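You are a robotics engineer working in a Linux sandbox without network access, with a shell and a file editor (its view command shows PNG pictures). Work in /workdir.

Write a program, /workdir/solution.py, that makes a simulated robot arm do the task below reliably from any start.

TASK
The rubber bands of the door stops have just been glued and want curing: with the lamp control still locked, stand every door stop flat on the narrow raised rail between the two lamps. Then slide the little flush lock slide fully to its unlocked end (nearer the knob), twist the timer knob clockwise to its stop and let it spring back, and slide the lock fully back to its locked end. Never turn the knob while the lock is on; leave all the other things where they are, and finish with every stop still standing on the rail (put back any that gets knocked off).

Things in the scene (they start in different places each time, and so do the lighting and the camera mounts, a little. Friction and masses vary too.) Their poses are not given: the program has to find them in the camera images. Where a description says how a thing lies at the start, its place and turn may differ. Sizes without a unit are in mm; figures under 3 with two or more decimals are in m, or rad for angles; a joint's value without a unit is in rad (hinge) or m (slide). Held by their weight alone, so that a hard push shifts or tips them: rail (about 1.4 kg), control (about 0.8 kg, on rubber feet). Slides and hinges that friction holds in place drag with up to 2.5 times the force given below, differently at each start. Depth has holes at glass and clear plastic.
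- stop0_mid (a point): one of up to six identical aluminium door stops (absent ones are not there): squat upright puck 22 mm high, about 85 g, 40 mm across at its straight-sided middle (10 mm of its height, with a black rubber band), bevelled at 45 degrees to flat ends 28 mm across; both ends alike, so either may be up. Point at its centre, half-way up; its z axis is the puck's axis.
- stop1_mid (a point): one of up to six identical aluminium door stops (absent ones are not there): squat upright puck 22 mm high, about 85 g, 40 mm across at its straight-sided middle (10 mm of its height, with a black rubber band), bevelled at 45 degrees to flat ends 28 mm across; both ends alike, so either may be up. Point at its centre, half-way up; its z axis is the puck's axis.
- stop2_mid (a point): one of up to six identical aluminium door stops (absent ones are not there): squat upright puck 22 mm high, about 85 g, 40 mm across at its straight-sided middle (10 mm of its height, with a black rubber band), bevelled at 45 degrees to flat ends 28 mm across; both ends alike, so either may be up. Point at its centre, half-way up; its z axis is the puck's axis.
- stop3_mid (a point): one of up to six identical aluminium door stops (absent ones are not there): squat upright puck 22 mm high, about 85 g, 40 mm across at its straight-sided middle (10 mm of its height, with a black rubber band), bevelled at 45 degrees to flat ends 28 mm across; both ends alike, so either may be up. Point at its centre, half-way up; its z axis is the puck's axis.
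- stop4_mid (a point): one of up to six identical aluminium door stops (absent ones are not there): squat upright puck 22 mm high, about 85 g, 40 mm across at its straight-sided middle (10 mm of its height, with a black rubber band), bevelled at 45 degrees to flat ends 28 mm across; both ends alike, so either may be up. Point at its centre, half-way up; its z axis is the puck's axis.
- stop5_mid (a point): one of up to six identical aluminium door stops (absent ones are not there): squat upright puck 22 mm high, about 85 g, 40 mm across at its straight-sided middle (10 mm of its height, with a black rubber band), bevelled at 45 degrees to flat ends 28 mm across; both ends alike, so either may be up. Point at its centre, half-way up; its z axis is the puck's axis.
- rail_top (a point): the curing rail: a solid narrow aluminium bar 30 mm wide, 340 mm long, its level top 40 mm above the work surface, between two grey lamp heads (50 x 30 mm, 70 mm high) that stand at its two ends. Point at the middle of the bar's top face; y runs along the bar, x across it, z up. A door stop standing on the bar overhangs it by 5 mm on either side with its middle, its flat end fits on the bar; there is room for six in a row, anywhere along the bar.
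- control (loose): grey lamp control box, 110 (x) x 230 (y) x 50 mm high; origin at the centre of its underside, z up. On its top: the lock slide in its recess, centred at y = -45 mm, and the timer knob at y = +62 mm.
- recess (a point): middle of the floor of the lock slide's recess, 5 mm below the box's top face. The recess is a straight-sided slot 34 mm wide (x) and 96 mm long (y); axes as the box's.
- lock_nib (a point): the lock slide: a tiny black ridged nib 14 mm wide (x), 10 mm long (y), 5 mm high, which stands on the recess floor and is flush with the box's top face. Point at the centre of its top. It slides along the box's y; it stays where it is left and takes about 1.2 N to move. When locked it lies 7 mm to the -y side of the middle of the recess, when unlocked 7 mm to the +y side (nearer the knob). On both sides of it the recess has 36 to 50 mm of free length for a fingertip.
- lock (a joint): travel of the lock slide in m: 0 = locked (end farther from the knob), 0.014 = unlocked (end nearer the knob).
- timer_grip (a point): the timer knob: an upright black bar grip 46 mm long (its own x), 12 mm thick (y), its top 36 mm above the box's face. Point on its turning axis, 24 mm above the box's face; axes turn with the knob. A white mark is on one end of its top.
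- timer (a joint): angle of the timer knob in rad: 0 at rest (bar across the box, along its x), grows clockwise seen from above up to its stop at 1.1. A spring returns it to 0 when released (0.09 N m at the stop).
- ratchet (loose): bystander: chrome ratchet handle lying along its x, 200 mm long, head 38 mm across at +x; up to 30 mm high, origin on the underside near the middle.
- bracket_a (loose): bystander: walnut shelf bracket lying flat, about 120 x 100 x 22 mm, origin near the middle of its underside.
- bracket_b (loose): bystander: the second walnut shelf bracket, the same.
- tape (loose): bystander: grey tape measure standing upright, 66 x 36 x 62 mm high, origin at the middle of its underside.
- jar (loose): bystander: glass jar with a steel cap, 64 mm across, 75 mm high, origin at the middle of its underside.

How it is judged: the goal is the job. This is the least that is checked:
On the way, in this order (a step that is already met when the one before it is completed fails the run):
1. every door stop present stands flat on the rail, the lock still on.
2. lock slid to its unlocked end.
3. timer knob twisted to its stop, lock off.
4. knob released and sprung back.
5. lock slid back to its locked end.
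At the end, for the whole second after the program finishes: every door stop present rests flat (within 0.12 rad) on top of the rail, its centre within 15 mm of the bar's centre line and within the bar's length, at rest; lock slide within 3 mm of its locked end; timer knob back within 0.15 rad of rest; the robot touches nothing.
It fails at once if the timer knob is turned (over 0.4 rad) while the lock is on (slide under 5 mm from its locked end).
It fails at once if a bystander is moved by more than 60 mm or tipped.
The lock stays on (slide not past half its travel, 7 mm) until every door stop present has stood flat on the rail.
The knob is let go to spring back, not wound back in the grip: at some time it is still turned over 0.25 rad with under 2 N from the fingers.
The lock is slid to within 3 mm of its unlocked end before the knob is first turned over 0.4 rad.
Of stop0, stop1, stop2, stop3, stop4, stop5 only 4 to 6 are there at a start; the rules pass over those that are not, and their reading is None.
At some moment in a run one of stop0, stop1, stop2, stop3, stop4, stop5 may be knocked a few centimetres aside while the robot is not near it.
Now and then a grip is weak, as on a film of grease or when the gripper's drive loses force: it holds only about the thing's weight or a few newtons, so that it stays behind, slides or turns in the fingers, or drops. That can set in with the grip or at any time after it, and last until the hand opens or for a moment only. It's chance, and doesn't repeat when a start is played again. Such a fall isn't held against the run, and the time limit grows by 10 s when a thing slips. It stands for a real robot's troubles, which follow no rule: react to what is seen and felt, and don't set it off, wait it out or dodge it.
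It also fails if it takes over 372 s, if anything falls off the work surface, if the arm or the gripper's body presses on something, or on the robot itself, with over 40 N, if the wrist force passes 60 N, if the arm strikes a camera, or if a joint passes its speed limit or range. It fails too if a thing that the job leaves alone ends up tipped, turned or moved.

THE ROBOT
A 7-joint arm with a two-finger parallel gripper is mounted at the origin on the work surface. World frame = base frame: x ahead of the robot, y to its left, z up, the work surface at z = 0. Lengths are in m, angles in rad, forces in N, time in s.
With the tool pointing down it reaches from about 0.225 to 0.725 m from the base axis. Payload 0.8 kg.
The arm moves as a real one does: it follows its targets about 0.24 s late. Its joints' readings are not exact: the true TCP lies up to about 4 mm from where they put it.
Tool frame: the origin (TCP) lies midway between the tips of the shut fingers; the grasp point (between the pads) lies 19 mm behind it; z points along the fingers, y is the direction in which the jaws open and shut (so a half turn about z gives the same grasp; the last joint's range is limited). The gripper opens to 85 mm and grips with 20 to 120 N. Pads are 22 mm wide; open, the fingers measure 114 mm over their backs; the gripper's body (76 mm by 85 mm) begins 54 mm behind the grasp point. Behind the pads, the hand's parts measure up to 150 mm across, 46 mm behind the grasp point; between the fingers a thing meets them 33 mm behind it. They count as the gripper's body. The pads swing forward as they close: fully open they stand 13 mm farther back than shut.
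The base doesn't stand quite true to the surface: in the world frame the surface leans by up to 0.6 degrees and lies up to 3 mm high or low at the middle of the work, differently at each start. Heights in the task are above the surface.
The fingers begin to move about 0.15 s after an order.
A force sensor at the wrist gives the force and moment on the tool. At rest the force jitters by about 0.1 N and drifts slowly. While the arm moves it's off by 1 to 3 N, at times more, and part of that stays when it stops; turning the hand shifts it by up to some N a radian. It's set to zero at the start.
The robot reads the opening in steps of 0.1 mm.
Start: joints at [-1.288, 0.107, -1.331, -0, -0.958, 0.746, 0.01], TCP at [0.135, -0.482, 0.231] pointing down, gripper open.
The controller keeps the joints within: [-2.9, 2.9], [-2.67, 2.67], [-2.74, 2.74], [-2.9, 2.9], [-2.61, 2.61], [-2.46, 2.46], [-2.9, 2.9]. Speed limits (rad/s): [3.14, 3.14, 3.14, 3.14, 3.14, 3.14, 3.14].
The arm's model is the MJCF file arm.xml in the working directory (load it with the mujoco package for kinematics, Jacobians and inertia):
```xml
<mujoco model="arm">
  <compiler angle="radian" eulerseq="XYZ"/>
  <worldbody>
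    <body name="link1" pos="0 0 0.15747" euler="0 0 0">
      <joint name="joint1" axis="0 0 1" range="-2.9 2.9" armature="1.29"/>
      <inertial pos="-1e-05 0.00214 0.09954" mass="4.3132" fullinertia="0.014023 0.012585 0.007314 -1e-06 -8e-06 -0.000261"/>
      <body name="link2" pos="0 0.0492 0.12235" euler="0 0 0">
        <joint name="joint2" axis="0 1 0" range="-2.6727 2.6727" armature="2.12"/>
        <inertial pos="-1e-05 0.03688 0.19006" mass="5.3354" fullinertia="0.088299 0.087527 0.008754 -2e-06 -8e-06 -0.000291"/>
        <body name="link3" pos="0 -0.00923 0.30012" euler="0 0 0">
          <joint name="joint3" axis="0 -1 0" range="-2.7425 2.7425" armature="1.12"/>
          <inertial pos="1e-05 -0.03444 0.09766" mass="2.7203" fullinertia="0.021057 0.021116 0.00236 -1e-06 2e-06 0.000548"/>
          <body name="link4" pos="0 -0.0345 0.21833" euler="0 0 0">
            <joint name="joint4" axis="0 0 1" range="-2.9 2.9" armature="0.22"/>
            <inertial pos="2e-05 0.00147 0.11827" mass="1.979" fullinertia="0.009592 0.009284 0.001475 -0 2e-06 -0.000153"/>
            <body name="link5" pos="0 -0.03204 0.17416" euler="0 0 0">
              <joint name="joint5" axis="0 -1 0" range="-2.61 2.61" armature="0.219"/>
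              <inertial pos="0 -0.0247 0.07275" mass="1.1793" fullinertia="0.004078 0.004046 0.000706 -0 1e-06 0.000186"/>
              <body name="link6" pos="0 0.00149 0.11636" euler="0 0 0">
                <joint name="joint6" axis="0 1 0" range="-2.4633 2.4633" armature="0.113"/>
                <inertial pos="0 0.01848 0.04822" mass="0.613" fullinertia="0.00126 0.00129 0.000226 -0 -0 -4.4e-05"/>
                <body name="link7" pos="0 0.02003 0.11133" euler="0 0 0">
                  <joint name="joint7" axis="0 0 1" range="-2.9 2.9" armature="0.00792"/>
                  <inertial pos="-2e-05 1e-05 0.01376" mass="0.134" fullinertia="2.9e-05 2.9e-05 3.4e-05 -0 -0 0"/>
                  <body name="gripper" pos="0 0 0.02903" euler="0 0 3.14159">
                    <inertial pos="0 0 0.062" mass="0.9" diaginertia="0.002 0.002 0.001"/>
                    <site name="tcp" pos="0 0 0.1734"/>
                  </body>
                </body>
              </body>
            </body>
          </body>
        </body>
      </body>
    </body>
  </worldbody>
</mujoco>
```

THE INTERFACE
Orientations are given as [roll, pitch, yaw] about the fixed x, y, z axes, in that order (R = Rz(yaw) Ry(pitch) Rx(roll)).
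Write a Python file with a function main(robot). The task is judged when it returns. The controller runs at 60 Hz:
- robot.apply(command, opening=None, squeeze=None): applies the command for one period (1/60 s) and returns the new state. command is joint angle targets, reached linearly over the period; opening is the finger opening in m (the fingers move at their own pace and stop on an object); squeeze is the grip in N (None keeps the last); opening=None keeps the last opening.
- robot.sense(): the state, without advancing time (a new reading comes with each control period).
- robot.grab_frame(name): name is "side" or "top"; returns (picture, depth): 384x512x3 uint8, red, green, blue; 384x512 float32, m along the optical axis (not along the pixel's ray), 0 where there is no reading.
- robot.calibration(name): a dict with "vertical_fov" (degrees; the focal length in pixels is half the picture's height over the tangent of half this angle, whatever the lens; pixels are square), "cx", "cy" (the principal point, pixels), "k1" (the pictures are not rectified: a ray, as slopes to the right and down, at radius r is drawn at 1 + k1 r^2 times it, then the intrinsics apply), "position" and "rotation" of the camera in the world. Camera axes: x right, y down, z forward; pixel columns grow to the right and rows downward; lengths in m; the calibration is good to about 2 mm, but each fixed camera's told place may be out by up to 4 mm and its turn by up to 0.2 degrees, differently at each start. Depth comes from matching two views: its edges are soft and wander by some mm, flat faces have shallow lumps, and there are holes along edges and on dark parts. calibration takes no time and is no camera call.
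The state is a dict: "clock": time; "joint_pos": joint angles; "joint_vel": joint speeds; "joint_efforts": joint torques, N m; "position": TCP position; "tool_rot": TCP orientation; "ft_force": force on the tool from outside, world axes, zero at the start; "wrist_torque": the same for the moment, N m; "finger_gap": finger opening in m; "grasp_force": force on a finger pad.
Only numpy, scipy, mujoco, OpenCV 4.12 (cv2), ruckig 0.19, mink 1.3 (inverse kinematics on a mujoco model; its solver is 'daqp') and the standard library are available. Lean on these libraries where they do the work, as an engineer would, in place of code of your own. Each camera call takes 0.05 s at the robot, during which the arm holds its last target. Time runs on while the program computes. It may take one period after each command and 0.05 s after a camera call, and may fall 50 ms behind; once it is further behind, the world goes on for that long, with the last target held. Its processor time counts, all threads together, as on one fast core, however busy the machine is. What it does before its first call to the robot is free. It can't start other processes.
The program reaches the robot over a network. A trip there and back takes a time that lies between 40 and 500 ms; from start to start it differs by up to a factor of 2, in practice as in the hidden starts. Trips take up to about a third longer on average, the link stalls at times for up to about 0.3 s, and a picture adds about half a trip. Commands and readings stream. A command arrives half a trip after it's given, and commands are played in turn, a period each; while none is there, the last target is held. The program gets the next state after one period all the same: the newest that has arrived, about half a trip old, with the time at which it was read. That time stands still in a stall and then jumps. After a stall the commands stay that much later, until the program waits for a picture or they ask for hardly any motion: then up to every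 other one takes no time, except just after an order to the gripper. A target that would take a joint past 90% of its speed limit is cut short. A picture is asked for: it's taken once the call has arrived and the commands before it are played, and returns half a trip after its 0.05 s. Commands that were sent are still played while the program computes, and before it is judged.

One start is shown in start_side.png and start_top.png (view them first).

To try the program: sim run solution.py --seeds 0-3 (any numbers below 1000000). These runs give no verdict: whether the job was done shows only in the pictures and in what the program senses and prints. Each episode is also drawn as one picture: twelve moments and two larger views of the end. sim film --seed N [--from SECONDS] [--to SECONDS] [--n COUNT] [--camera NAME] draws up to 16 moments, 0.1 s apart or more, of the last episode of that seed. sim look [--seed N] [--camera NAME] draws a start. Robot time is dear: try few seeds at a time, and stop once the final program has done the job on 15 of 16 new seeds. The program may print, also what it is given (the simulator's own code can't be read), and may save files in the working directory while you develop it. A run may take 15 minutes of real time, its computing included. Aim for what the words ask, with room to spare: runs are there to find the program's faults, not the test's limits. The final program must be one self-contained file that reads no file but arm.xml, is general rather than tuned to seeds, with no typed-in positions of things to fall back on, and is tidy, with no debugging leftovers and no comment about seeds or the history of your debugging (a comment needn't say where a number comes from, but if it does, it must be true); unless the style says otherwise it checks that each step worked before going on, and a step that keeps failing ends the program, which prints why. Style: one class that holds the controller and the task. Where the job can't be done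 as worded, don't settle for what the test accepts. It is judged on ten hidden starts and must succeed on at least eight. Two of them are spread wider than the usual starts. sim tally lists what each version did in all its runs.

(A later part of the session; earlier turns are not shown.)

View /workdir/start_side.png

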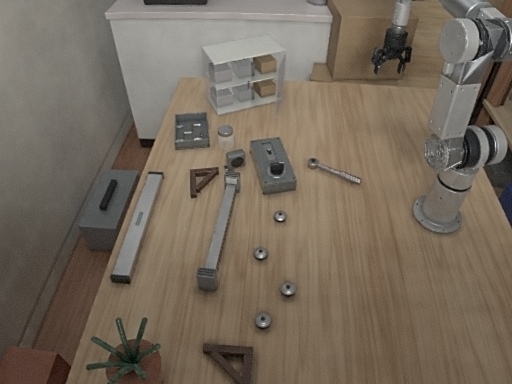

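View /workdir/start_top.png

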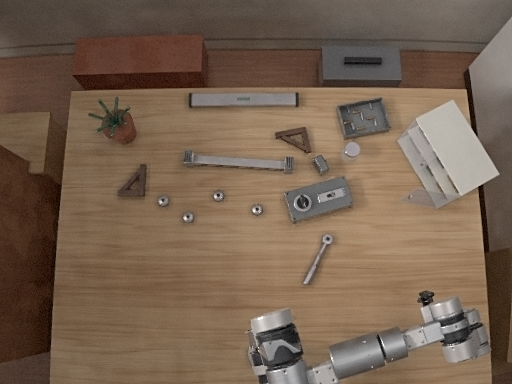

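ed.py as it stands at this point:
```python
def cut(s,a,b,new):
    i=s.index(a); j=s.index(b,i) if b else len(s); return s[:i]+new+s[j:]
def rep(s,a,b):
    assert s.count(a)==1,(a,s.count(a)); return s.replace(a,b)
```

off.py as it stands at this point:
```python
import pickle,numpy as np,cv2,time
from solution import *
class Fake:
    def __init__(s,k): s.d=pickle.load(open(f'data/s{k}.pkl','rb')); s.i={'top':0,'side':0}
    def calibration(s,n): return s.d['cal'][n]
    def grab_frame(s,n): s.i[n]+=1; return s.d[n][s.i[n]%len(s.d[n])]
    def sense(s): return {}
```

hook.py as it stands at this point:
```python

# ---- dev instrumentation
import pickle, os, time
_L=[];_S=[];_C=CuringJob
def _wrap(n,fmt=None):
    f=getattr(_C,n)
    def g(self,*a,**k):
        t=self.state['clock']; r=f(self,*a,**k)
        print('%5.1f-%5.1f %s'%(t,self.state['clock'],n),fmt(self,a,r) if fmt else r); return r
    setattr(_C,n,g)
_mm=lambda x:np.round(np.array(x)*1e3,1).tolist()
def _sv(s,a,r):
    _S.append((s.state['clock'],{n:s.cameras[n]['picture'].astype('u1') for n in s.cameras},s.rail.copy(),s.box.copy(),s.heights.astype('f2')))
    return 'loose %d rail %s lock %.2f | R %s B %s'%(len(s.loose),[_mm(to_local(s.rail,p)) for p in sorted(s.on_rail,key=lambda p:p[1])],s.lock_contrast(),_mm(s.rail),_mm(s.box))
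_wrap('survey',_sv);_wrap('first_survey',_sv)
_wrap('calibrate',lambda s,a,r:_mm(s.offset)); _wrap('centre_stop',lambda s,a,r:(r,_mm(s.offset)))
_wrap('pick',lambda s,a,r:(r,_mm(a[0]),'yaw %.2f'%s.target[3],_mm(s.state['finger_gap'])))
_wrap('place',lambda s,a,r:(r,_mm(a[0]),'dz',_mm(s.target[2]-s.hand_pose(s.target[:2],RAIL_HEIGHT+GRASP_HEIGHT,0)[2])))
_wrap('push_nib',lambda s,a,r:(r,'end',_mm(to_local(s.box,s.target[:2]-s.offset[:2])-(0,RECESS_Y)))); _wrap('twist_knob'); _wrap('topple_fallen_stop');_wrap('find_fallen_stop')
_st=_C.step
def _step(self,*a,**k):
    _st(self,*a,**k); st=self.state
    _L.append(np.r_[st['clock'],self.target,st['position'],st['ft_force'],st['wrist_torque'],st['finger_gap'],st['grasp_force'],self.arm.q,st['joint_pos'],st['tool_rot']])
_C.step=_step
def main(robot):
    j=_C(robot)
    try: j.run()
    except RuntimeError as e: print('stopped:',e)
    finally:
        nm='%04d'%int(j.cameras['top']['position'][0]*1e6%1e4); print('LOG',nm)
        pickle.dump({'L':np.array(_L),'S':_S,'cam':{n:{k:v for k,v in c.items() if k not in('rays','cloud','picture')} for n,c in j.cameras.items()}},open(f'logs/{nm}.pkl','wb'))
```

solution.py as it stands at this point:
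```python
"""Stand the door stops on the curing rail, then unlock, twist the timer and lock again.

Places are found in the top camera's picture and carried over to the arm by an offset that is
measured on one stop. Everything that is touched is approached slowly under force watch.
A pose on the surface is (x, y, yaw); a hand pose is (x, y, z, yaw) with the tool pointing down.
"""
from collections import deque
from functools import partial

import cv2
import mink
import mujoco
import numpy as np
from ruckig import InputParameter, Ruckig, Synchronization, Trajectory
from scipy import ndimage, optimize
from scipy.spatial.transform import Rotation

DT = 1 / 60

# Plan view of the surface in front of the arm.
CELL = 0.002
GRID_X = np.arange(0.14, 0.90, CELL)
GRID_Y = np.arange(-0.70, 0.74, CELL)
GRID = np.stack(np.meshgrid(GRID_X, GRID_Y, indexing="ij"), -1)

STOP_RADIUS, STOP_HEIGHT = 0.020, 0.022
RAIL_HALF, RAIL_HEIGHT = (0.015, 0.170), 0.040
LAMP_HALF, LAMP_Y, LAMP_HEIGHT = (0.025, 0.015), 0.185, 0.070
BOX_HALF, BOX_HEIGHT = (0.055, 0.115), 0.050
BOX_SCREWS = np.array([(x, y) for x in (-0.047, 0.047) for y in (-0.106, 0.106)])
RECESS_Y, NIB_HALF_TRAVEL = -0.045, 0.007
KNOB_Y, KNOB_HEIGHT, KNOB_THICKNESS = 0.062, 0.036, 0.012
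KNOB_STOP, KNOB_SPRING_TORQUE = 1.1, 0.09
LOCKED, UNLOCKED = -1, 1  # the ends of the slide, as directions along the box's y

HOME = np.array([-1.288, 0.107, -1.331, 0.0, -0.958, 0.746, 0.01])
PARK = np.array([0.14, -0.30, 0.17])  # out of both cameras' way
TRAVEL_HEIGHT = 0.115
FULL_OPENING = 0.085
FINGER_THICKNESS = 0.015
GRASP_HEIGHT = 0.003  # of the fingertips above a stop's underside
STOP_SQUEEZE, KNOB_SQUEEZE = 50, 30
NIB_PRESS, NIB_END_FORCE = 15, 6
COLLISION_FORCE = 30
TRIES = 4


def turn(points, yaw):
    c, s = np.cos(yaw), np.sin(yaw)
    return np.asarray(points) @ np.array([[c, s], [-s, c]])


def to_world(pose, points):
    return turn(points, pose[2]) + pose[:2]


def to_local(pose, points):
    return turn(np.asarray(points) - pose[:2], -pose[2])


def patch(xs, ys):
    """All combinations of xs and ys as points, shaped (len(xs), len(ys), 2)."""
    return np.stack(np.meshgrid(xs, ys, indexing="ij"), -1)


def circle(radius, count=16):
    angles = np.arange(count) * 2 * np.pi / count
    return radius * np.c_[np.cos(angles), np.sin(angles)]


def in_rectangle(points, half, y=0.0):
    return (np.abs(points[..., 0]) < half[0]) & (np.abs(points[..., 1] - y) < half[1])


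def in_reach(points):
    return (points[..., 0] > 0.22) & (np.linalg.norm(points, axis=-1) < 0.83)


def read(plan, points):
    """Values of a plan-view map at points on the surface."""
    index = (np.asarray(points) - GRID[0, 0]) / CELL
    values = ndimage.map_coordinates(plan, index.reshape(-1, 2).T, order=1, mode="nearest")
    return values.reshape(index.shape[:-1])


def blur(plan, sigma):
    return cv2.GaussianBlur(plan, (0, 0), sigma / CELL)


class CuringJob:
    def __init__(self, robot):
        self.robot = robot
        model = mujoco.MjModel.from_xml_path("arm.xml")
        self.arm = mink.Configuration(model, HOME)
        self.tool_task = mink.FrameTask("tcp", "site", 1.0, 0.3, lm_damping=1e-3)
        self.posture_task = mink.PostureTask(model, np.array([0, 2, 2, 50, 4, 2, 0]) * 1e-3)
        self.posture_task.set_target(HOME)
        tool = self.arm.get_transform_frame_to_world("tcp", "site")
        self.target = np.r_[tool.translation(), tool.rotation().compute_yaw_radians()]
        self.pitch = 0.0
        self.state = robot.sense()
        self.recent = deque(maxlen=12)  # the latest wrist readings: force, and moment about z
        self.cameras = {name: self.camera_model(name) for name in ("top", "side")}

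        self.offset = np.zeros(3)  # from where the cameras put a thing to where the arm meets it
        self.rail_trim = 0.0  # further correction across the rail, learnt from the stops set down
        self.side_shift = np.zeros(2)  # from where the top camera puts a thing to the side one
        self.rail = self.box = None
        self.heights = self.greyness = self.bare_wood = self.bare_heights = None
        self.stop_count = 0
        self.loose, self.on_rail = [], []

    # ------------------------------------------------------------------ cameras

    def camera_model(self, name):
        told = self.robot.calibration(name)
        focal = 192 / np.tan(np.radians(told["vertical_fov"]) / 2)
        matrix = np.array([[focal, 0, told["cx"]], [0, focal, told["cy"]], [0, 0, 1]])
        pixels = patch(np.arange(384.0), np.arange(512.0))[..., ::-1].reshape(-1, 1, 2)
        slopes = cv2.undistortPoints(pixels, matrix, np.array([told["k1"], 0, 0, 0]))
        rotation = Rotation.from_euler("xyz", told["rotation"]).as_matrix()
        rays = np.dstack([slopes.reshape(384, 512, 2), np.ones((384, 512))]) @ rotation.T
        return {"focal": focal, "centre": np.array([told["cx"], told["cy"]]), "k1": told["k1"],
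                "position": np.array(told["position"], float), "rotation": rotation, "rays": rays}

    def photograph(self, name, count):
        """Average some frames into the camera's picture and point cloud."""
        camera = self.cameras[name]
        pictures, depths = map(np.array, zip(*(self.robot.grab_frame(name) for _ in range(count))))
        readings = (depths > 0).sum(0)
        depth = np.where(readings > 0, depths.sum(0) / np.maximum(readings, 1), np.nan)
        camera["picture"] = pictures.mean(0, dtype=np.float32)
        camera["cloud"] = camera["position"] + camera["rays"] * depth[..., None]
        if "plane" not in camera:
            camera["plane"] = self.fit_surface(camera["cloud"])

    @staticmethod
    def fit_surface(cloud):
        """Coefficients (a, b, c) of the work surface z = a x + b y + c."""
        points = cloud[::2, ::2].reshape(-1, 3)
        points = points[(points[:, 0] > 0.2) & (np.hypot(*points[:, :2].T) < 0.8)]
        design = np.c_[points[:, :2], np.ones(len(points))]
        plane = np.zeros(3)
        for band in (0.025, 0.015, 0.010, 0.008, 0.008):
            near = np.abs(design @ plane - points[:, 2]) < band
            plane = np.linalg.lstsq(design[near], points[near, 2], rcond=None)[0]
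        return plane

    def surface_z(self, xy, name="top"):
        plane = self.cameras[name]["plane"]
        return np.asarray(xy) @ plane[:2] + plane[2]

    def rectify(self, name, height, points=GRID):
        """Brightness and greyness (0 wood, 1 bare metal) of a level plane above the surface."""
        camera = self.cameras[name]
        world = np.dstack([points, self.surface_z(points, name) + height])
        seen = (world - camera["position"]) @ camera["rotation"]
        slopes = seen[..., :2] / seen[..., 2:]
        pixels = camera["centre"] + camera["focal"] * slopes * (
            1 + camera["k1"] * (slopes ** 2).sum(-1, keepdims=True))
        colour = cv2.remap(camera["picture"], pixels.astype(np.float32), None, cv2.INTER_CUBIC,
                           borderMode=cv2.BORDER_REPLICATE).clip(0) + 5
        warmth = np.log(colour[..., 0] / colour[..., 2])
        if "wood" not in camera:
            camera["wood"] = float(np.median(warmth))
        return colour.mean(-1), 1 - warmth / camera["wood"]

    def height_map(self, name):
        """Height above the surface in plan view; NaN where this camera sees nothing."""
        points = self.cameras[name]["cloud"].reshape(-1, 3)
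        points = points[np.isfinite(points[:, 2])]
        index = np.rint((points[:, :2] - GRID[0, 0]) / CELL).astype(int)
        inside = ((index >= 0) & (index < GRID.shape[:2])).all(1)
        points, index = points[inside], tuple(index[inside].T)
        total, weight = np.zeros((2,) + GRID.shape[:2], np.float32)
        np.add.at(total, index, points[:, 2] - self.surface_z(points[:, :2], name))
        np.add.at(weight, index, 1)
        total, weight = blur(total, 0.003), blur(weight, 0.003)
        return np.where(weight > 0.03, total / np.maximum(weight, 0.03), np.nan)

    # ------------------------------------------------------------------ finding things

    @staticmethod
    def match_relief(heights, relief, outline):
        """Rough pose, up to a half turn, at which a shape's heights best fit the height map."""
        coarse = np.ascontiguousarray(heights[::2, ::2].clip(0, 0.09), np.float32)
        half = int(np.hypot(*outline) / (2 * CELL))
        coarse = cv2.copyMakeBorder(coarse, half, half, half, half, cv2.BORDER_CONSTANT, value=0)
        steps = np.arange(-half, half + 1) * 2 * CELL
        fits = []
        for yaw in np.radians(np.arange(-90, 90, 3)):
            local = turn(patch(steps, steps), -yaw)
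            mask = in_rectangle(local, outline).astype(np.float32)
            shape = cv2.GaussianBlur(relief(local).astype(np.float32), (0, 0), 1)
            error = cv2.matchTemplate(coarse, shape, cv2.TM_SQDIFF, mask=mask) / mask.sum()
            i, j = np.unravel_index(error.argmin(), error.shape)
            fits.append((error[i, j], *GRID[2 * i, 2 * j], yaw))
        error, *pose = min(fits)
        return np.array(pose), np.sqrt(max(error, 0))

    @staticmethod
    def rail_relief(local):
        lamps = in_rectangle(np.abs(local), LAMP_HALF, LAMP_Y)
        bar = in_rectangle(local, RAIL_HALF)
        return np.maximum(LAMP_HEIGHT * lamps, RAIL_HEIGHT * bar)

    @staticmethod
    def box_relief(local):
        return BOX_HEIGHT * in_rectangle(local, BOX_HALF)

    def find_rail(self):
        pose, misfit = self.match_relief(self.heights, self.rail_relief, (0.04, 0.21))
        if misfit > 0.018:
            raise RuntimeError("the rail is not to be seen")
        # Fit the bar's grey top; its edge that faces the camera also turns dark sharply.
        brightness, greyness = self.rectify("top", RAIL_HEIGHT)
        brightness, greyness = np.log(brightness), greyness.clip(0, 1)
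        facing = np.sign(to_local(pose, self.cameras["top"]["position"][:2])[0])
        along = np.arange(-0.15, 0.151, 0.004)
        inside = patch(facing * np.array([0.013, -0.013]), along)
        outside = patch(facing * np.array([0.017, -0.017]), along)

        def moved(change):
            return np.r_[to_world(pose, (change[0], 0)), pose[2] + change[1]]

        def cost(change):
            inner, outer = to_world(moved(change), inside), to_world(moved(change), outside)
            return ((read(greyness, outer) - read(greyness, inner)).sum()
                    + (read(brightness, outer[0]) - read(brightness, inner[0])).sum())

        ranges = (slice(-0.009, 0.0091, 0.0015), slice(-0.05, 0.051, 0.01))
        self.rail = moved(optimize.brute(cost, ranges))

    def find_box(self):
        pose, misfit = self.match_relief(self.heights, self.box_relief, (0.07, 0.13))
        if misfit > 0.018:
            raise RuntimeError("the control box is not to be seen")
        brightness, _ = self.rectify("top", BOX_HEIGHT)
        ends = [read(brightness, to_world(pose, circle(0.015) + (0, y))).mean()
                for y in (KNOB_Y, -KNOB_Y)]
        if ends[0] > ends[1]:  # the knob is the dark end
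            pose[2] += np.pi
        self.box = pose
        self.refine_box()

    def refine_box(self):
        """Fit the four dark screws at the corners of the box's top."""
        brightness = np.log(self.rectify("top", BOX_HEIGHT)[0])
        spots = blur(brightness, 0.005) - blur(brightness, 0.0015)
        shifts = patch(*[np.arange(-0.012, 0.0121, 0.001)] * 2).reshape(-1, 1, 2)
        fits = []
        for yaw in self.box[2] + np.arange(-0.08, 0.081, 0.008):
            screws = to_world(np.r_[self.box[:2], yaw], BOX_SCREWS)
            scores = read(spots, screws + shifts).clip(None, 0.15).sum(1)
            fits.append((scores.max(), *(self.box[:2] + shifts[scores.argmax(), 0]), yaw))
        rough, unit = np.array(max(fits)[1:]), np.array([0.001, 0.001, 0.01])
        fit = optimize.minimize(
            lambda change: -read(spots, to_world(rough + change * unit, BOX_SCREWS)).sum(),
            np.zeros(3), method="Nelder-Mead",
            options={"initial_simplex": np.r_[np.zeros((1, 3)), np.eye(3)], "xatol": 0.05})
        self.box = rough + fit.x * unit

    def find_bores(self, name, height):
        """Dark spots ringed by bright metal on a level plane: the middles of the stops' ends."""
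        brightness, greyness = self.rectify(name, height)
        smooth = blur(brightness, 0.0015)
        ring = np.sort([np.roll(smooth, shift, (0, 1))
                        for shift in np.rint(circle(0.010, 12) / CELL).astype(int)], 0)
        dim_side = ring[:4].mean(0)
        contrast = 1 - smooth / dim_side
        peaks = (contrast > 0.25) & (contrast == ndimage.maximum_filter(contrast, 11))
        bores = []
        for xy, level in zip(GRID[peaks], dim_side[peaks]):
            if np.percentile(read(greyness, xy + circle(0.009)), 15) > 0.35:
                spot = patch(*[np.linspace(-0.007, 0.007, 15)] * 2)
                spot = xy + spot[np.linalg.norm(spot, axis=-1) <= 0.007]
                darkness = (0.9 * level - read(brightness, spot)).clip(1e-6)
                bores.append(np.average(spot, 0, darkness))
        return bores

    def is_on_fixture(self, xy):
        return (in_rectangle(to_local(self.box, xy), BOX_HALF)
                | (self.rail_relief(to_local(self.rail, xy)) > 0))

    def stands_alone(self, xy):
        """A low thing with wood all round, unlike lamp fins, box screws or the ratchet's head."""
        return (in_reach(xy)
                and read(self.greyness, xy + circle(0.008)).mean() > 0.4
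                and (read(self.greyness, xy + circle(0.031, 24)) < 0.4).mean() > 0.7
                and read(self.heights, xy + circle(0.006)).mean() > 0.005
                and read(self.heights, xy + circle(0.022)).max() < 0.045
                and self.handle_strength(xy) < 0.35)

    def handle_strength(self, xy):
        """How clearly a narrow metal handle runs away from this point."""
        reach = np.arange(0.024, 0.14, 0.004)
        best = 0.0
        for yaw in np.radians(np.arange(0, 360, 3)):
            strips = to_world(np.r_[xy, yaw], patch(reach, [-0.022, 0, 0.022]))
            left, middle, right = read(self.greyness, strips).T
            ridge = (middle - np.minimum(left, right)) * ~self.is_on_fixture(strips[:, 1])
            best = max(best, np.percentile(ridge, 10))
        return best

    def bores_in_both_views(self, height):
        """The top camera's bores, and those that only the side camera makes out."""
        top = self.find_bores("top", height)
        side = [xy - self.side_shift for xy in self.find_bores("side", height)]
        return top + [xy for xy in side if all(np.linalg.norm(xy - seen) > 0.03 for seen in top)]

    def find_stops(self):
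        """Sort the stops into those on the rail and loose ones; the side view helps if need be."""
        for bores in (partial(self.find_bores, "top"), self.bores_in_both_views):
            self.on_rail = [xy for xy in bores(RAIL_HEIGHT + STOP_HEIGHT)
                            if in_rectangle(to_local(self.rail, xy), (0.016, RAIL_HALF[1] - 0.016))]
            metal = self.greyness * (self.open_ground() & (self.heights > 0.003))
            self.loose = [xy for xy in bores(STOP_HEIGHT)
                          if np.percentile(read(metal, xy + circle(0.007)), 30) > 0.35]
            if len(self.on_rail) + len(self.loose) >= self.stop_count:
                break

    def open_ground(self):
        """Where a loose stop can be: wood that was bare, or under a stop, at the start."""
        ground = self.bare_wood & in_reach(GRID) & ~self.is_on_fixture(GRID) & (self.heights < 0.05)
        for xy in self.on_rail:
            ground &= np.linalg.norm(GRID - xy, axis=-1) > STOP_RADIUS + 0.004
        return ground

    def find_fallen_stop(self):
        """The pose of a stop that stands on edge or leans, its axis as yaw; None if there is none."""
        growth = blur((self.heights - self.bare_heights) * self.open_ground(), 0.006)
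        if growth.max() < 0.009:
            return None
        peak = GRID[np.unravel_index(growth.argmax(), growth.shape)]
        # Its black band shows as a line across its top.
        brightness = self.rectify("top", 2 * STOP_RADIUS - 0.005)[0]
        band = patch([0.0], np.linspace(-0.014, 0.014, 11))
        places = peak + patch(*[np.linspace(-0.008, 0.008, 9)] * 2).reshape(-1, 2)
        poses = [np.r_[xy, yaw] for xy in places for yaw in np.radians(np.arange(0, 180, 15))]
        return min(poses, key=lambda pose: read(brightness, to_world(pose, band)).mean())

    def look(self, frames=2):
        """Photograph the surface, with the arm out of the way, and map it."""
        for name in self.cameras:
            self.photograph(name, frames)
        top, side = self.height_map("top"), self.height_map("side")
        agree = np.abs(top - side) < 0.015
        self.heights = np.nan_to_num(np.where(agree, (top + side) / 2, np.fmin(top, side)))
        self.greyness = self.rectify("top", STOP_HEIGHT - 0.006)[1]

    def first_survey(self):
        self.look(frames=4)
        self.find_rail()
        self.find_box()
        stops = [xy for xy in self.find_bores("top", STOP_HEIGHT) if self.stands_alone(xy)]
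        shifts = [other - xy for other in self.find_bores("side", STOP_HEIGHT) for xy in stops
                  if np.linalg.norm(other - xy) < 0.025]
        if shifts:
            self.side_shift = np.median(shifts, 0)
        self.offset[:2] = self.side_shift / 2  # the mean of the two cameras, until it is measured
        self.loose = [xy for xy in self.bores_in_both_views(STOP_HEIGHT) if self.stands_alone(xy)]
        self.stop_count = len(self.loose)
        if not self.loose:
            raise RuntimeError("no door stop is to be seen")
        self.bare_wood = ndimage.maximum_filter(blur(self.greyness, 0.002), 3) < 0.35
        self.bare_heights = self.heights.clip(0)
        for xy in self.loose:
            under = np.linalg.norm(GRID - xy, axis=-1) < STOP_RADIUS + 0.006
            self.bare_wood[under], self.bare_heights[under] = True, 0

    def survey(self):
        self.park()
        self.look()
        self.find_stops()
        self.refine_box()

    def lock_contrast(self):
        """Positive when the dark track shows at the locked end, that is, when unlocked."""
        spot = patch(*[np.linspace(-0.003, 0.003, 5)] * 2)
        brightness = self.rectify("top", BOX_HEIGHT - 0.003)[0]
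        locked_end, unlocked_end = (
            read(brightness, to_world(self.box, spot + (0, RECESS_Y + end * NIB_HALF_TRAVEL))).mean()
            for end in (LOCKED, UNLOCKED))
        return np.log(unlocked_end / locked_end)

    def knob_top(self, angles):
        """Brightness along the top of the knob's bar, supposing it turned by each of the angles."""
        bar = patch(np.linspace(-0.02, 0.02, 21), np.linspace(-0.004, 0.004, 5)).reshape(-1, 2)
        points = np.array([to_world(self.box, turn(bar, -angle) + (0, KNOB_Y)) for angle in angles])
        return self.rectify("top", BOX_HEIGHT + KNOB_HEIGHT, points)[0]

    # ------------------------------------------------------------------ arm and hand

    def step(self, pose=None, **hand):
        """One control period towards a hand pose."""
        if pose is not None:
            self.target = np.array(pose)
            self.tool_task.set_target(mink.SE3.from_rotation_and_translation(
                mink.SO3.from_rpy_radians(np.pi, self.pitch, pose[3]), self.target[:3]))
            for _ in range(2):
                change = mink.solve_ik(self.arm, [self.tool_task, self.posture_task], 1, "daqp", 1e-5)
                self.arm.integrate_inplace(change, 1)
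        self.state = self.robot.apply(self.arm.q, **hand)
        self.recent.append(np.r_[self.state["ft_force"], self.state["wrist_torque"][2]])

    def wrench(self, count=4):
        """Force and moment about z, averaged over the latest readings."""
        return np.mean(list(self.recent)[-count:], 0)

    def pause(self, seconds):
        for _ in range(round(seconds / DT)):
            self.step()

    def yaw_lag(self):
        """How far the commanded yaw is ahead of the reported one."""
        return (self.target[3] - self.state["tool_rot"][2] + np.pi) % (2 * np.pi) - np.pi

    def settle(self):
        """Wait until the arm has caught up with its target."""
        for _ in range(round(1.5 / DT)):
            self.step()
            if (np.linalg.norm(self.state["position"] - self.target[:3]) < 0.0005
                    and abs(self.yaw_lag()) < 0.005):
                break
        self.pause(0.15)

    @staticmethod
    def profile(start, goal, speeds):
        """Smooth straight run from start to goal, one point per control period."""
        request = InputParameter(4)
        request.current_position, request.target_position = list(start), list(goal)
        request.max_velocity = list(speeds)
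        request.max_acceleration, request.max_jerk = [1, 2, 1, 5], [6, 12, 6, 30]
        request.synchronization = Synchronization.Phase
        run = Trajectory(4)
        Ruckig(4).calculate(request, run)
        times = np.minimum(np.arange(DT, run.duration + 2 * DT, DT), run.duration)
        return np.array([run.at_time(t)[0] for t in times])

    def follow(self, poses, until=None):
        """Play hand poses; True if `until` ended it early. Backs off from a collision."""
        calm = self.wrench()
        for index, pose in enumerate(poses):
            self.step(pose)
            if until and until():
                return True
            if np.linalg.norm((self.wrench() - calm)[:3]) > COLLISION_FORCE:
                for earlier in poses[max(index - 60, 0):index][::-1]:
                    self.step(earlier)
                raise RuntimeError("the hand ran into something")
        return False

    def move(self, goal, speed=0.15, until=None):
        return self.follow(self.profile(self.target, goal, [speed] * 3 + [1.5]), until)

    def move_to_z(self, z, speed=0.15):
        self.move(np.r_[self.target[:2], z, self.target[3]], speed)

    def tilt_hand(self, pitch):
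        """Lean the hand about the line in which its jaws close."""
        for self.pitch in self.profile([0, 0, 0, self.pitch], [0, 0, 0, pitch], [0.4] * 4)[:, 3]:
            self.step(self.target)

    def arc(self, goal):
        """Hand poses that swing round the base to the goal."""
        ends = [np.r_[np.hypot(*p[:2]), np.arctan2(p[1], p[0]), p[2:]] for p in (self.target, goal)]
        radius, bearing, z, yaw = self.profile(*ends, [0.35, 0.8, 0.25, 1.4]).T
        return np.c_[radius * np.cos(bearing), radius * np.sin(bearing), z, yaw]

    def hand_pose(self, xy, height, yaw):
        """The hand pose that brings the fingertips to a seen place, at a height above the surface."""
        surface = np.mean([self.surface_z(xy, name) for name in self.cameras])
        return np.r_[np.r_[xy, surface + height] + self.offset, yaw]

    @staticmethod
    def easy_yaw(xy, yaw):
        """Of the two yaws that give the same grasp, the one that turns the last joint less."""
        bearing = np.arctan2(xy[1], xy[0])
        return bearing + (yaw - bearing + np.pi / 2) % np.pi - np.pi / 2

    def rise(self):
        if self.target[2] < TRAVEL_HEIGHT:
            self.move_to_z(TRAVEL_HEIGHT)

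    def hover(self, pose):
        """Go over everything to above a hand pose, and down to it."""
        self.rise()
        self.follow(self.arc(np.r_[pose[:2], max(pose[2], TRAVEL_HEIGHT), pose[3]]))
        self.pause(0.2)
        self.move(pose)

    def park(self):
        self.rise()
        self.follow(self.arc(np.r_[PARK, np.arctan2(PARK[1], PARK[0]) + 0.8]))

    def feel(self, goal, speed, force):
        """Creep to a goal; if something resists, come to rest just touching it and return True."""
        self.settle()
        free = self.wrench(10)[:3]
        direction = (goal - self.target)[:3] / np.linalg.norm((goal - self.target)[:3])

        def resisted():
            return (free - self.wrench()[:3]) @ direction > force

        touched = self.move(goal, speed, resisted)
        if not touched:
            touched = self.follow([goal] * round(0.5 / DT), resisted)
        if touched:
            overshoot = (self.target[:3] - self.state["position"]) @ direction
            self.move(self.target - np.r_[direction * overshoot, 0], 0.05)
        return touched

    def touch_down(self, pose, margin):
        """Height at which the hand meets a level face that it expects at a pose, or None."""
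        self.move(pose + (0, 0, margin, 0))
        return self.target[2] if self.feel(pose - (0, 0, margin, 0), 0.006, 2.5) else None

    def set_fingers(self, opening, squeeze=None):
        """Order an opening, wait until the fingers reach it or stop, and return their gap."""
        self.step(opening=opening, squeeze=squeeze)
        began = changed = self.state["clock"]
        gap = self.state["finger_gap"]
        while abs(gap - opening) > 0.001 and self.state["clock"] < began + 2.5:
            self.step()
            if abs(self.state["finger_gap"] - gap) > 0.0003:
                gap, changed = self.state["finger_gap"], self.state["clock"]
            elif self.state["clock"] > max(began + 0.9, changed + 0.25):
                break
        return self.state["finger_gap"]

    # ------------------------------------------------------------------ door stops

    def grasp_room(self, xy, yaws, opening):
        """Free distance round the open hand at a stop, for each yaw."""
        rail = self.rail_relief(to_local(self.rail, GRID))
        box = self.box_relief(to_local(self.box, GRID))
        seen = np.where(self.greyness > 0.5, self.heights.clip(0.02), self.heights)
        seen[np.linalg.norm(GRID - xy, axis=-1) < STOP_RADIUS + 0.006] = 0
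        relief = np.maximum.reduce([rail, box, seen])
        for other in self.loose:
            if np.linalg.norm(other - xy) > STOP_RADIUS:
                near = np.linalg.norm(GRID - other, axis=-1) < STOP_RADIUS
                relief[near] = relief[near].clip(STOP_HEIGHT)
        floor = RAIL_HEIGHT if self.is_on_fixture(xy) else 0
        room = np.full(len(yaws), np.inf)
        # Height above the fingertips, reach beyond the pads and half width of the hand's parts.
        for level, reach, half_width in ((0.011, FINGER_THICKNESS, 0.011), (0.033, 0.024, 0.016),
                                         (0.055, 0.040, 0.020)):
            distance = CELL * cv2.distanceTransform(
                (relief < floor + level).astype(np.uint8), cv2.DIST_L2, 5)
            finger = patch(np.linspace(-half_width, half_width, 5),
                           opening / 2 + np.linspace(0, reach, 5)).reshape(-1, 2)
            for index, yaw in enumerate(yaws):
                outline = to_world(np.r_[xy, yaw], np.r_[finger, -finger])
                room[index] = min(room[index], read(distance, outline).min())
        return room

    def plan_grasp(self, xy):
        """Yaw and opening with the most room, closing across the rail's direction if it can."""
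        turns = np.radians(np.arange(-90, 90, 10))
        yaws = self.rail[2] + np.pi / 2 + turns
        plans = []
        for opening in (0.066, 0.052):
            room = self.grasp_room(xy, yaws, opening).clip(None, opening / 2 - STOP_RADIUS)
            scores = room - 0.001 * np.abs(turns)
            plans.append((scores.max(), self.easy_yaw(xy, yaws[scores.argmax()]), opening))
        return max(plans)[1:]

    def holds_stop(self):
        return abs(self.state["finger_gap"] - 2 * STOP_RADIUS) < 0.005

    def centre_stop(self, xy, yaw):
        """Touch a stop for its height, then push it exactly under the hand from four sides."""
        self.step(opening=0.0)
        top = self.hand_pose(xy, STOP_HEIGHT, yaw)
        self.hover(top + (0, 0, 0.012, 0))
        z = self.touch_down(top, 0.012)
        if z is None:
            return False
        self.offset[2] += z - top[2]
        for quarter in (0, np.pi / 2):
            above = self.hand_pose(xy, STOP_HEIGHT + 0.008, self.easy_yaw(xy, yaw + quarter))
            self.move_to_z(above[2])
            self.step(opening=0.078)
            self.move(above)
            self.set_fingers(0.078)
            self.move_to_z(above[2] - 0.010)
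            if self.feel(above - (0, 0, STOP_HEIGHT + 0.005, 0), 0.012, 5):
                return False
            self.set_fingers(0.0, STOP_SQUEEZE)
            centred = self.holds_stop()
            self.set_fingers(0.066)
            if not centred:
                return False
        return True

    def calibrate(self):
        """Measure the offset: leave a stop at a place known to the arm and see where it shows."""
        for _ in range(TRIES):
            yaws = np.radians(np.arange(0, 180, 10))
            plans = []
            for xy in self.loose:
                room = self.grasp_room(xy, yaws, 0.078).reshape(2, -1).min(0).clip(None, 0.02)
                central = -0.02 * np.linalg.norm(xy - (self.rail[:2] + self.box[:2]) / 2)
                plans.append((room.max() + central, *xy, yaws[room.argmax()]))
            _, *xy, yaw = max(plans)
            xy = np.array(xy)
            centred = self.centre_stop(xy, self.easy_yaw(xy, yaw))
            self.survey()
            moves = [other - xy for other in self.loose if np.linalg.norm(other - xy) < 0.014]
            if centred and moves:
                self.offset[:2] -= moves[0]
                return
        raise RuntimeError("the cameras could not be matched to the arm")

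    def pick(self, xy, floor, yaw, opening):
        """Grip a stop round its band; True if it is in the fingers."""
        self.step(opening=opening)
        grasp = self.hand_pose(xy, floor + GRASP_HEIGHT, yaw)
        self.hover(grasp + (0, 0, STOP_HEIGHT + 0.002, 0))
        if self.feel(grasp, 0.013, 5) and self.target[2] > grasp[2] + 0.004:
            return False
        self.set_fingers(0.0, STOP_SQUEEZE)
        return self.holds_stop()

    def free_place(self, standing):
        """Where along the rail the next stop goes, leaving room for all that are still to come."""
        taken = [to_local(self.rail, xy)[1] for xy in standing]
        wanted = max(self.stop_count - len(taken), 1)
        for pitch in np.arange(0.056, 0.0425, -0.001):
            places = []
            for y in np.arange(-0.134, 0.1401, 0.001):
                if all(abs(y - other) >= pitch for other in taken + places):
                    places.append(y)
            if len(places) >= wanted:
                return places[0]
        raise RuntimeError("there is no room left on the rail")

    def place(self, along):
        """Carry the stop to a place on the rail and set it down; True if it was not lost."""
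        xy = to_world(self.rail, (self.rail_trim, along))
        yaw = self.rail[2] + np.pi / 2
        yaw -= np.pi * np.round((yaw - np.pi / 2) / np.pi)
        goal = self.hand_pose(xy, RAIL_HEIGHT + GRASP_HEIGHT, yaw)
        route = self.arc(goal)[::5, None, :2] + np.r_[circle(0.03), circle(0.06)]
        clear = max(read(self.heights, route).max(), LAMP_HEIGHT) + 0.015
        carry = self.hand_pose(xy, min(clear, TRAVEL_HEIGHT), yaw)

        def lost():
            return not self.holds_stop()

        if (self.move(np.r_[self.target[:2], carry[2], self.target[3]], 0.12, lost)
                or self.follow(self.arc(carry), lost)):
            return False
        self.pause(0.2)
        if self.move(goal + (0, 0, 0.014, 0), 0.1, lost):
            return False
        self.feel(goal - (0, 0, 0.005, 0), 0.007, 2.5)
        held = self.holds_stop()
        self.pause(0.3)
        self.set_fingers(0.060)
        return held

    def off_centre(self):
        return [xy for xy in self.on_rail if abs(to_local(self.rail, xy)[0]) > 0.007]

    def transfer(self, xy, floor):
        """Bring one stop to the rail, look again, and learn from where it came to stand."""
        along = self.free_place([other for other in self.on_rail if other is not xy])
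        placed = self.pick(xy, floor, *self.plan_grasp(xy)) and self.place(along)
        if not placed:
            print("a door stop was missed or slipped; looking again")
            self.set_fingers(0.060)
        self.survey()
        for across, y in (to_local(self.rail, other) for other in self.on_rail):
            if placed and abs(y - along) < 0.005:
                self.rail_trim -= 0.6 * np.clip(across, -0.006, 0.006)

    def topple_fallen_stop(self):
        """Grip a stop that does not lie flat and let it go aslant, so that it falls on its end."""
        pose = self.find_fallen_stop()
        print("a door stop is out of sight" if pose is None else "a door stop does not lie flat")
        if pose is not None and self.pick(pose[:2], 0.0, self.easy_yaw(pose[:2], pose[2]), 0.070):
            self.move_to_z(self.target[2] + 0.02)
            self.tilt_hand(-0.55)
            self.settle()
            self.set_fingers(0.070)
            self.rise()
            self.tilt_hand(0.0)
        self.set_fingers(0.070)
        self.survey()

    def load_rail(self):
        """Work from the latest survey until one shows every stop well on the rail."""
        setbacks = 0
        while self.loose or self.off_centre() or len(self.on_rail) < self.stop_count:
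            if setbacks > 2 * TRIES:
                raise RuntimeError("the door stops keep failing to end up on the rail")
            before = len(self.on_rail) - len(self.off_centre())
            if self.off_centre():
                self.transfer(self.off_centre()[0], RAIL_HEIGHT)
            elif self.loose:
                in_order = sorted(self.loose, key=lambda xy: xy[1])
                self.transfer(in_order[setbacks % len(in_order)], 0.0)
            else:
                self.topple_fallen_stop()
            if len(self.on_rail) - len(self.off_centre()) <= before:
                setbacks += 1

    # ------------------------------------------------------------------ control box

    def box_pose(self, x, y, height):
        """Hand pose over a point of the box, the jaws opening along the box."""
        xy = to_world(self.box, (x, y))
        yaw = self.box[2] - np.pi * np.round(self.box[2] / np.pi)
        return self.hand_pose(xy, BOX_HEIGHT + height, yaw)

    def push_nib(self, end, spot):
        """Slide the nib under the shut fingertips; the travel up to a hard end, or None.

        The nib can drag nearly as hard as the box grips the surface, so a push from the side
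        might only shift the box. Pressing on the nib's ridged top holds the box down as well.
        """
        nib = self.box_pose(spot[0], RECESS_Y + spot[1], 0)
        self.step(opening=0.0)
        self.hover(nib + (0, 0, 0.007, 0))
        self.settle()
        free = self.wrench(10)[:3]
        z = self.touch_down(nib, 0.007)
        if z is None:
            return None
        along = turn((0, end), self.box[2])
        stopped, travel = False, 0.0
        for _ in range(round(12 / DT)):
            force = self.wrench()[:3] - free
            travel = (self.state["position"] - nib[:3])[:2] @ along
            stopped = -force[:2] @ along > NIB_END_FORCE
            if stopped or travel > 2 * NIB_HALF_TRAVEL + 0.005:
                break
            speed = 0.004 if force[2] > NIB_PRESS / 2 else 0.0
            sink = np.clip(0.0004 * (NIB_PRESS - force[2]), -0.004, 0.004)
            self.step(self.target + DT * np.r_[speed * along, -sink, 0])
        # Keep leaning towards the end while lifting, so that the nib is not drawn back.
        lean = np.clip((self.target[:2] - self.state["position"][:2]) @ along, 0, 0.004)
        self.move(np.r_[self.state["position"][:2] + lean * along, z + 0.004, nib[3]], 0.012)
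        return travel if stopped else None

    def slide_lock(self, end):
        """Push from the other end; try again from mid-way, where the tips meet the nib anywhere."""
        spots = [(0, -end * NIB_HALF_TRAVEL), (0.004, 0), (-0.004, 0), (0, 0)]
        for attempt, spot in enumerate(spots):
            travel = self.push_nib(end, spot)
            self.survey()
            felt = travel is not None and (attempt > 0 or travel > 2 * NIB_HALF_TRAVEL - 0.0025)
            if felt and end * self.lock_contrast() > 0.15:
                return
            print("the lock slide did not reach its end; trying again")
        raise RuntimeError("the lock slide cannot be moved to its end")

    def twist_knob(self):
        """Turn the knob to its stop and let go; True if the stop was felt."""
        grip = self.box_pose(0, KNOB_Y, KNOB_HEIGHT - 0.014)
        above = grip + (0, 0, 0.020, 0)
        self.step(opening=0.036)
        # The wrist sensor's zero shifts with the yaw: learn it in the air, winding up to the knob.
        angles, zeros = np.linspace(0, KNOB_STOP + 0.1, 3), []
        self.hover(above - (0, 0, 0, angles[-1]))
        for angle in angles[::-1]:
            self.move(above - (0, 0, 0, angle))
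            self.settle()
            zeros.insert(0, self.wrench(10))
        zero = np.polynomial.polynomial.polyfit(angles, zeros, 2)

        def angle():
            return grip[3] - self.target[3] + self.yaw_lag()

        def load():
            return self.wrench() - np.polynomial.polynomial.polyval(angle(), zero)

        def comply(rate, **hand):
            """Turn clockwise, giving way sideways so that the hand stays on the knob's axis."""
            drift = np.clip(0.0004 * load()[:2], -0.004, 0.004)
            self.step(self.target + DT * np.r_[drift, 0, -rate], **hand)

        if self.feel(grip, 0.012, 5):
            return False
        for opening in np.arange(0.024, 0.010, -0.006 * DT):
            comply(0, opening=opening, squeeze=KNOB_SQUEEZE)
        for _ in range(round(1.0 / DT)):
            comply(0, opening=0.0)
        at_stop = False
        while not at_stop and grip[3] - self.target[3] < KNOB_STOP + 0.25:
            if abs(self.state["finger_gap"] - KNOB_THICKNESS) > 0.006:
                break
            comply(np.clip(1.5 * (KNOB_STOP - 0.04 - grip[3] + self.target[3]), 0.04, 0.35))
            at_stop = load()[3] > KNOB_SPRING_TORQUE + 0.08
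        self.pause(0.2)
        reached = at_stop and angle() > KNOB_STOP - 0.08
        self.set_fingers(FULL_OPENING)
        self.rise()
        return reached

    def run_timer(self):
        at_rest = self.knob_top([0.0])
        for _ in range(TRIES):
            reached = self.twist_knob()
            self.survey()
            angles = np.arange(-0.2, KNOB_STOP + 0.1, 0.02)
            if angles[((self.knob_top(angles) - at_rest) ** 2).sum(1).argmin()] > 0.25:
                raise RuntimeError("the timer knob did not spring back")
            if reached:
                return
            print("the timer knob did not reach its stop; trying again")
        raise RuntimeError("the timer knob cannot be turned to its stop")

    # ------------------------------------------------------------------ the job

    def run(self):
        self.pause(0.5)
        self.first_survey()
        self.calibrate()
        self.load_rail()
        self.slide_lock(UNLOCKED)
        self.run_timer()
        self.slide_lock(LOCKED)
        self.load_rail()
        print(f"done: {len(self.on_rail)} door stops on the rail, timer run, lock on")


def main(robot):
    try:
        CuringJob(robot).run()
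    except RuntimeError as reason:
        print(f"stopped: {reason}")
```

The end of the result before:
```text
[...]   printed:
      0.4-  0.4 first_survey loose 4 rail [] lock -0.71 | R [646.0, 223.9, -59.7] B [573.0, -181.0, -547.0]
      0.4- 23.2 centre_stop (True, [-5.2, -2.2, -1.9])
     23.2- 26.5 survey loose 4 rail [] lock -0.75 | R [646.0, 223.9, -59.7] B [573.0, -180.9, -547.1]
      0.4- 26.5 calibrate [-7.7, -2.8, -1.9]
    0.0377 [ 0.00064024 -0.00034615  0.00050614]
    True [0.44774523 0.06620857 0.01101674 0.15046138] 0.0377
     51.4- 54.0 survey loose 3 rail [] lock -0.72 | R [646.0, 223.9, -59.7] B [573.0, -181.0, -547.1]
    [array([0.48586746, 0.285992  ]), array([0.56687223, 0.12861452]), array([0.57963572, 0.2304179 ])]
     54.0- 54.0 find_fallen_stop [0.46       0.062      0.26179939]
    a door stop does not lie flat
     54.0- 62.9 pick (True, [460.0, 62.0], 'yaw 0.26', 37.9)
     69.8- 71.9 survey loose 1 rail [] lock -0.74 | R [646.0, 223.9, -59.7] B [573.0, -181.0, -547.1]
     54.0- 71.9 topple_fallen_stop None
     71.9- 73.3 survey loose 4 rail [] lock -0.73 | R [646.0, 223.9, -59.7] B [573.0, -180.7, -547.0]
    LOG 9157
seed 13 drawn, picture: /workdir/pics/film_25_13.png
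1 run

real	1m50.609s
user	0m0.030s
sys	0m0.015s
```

```bash
cd /workdir; python - <<'E'
from ed import *
s=open('solution.py').read()
s=cut(s,"        \"\"\"Of the two yaws","    def rise",'''        """Of the two yaws that give the same grasp, one that leaves room to turn clockwise."""
        middle = np.arctan2(xy[1], xy[0]) + 0.6
        return middle + (yaw - middle + np.pi / 2) % np.pi - np.pi / 2

''')
s=cut(s,"        xy = to_world(self.rail, (self.rail_trim, along))","        def lost",'''        yaw = self.easy_yaw(self.rail[:2], self.rail[2] + np.pi / 2)
        xy = to_world(self.rail, (self.rail_trim, along))
        goal = self.hand_pose(xy, RAIL_HEIGHT + GRASP_HEIGHT, yaw)
        # Come in square to the rail, so that a stop that drops does not land on the others.
        across = np.clip(to_local(self.rail, self.target[:2])[0], -0.05, 0.05)
        beside = to_world(self.rail, (across, along))
        route = self.arc(self.hand_pose(beside, 0, yaw))[::5, None, :2]
        highest = read(self.heights, route + np.r_[circle(0.03), circle(0.06)]).max()
        carry = self.hand_pose(beside, np.clip(highest + 0.015, 0.08, TRAVEL_HEIGHT), yaw)

''')
s=rep(s,'''                or self.follow(self.arc(carry), lost)):
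''','''                or self.follow(self.arc(carry), lost)
                or self.move(np.r_[goal[:2], carry[2:]], 0.12, lost)):
''')
s=rep(s,'''        xy = to_world(self.box, (x, y))
        yaw = self.box[2] - np.pi * np.round(self.box[2] / np.pi)
        return self.hand_pose(xy, BOX_HEIGHT + height, yaw)''','''        xy = to_world(self.box, (x, y))
        return self.hand_pose(xy, BOX_HEIGHT + height, self.easy_yaw(xy, self.box[2]))''')
s=rep(s,"self.set_fingers(FULL_OPENING)","self.set_fingers(0.060)").replace("FULL_OPENING = 0.085\n","")
s=cut(s,"    def run_timer","    # ------------------------------------------------------------------ the job",'''    def knob_angle(self, at_rest):
        """The turn at which the top of the knob looks most as it did at rest."""
        angles = np.arange(-0.2, KNOB_STOP + 0.1, 0.02)
        return angles[np.argmax([np.corrcoef(top, at_rest)[0, 1] for top in self.knob_top(angles)])]

    def await_spring_back(self, at_rest):
        for _ in range(TRIES):
            self.survey()
            if abs(self.knob_angle(at_rest)) < 0.15:
                return
        raise RuntimeError("the timer knob does not spring back")

    def run_timer(self):
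        at_rest = self.knob_top([0.0])[0]
        for _ in range(TRIES):
            reached = self.twist_knob()
            self.await_spring_back(at_rest)
            if reached:
                return
            print("the timer knob did not reach its stop; trying again")
        raise RuntimeError("the timer knob cannot be turned to its stop")

''')
open('solution.py','w').write(s)
h=open('hook.py').read().replace("_wrap('twist_knob');","_wrap('twist_knob'); _wrap('knob_angle');"); open('hook.py','w').write(h)
E
cat > m3.py <<'E'
from off import *
class F(Fake):
    def apply(s,q,**k): s.q.append(q.copy()); return {'ft_force':np.zeros(3),'wrist_torque':np.zeros(3)}
for r in(.25,.3,.5,.72,.76,.78,.8,.82,.84):
    f=F(0); f.q=[]; j=CuringJob(f); j.pause(.2); j.park(); g=np.r_[r*np.cos(.4),r*np.sin(.4),.043,1.6]; j.hover(g); j.pause(.1)
    T=j.arm.get_transform_frame_to_world('tcp','site'); q=f.q[-1]; j.park()
    print(r,((T.translation()-g[:3])*1e3).round(2),'tilt %.3f'%np.arccos(-T.rotation().as_matrix()[2,2]),q.round(2),(np.abs(np.diff(f.q,axis=0)).max(0)*60).round(1))
E
python m3.py
```

```text
0.25 [0.03 0.01 0.  ] tilt 0.000 [ 0.42 -0.65 -2.36  0.   -1.06  0.37 -1.18] [0.8 0.8 0.9 0.  0.1 0.4 1.2]
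0.3 [0.02 0.01 0.  ] tilt 0.000 [ 0.42 -0.42 -2.22  0.   -1.    0.35 -1.18] [0.8 0.8 0.9 0.  0.1 0.3 1.2]
0.5 [0. 0. 0.] tilt 0.000 [ 0.41  0.26 -1.58  0.   -0.9   0.4  -1.19] [0.8 0.8 0.9 0.  0.1 0.3 1.2]
0.72 [-0.03 -0.01  0.  ] tilt 0.000 [ 0.41  0.97 -0.63 -0.   -0.78  0.76 -1.19] [0.8 0.8 1.  0.  0.2 0.4 1.2]
0.76 [-0.07 -0.03 -0.  ] tilt 0.000 [ 0.41  1.15 -0.36 -0.   -0.68  0.94 -1.19] [0.8 0.9 1.2 0.  0.5 0.7 1.2]
0.78 [-0.11 -0.05 -0.01] tilt 0.000 [ 0.41  1.26 -0.21 -0.   -0.58  1.09 -1.19] [0.8 1.1 1.4 0.  0.9 1.1 1.2]
0.8 [-3.42 -1.47 -0.48] tilt 0.001 [ 0.41  1.42  0.01 -0.   -0.44  1.29 -1.19] [ 0.8 25.5 42.4  0.  32.6 23.6  1.2]
0.82 [-57.93 -24.91 -10.35] tilt 0.002 [ 0.41  1.02 -0.69 -0.   -0.14  1.28 -1.19] [ 0.8 45.8 74.1  0.  43.4 46.9  1.2]
0.84 [-43.83 -18.83  -1.24] tilt 0.004 [ 0.41  1.54 -0.02 -0.    0.55  2.13 -1.19] [  0.8  92.3 137.9   0.   99.   92.5   1.2]
```

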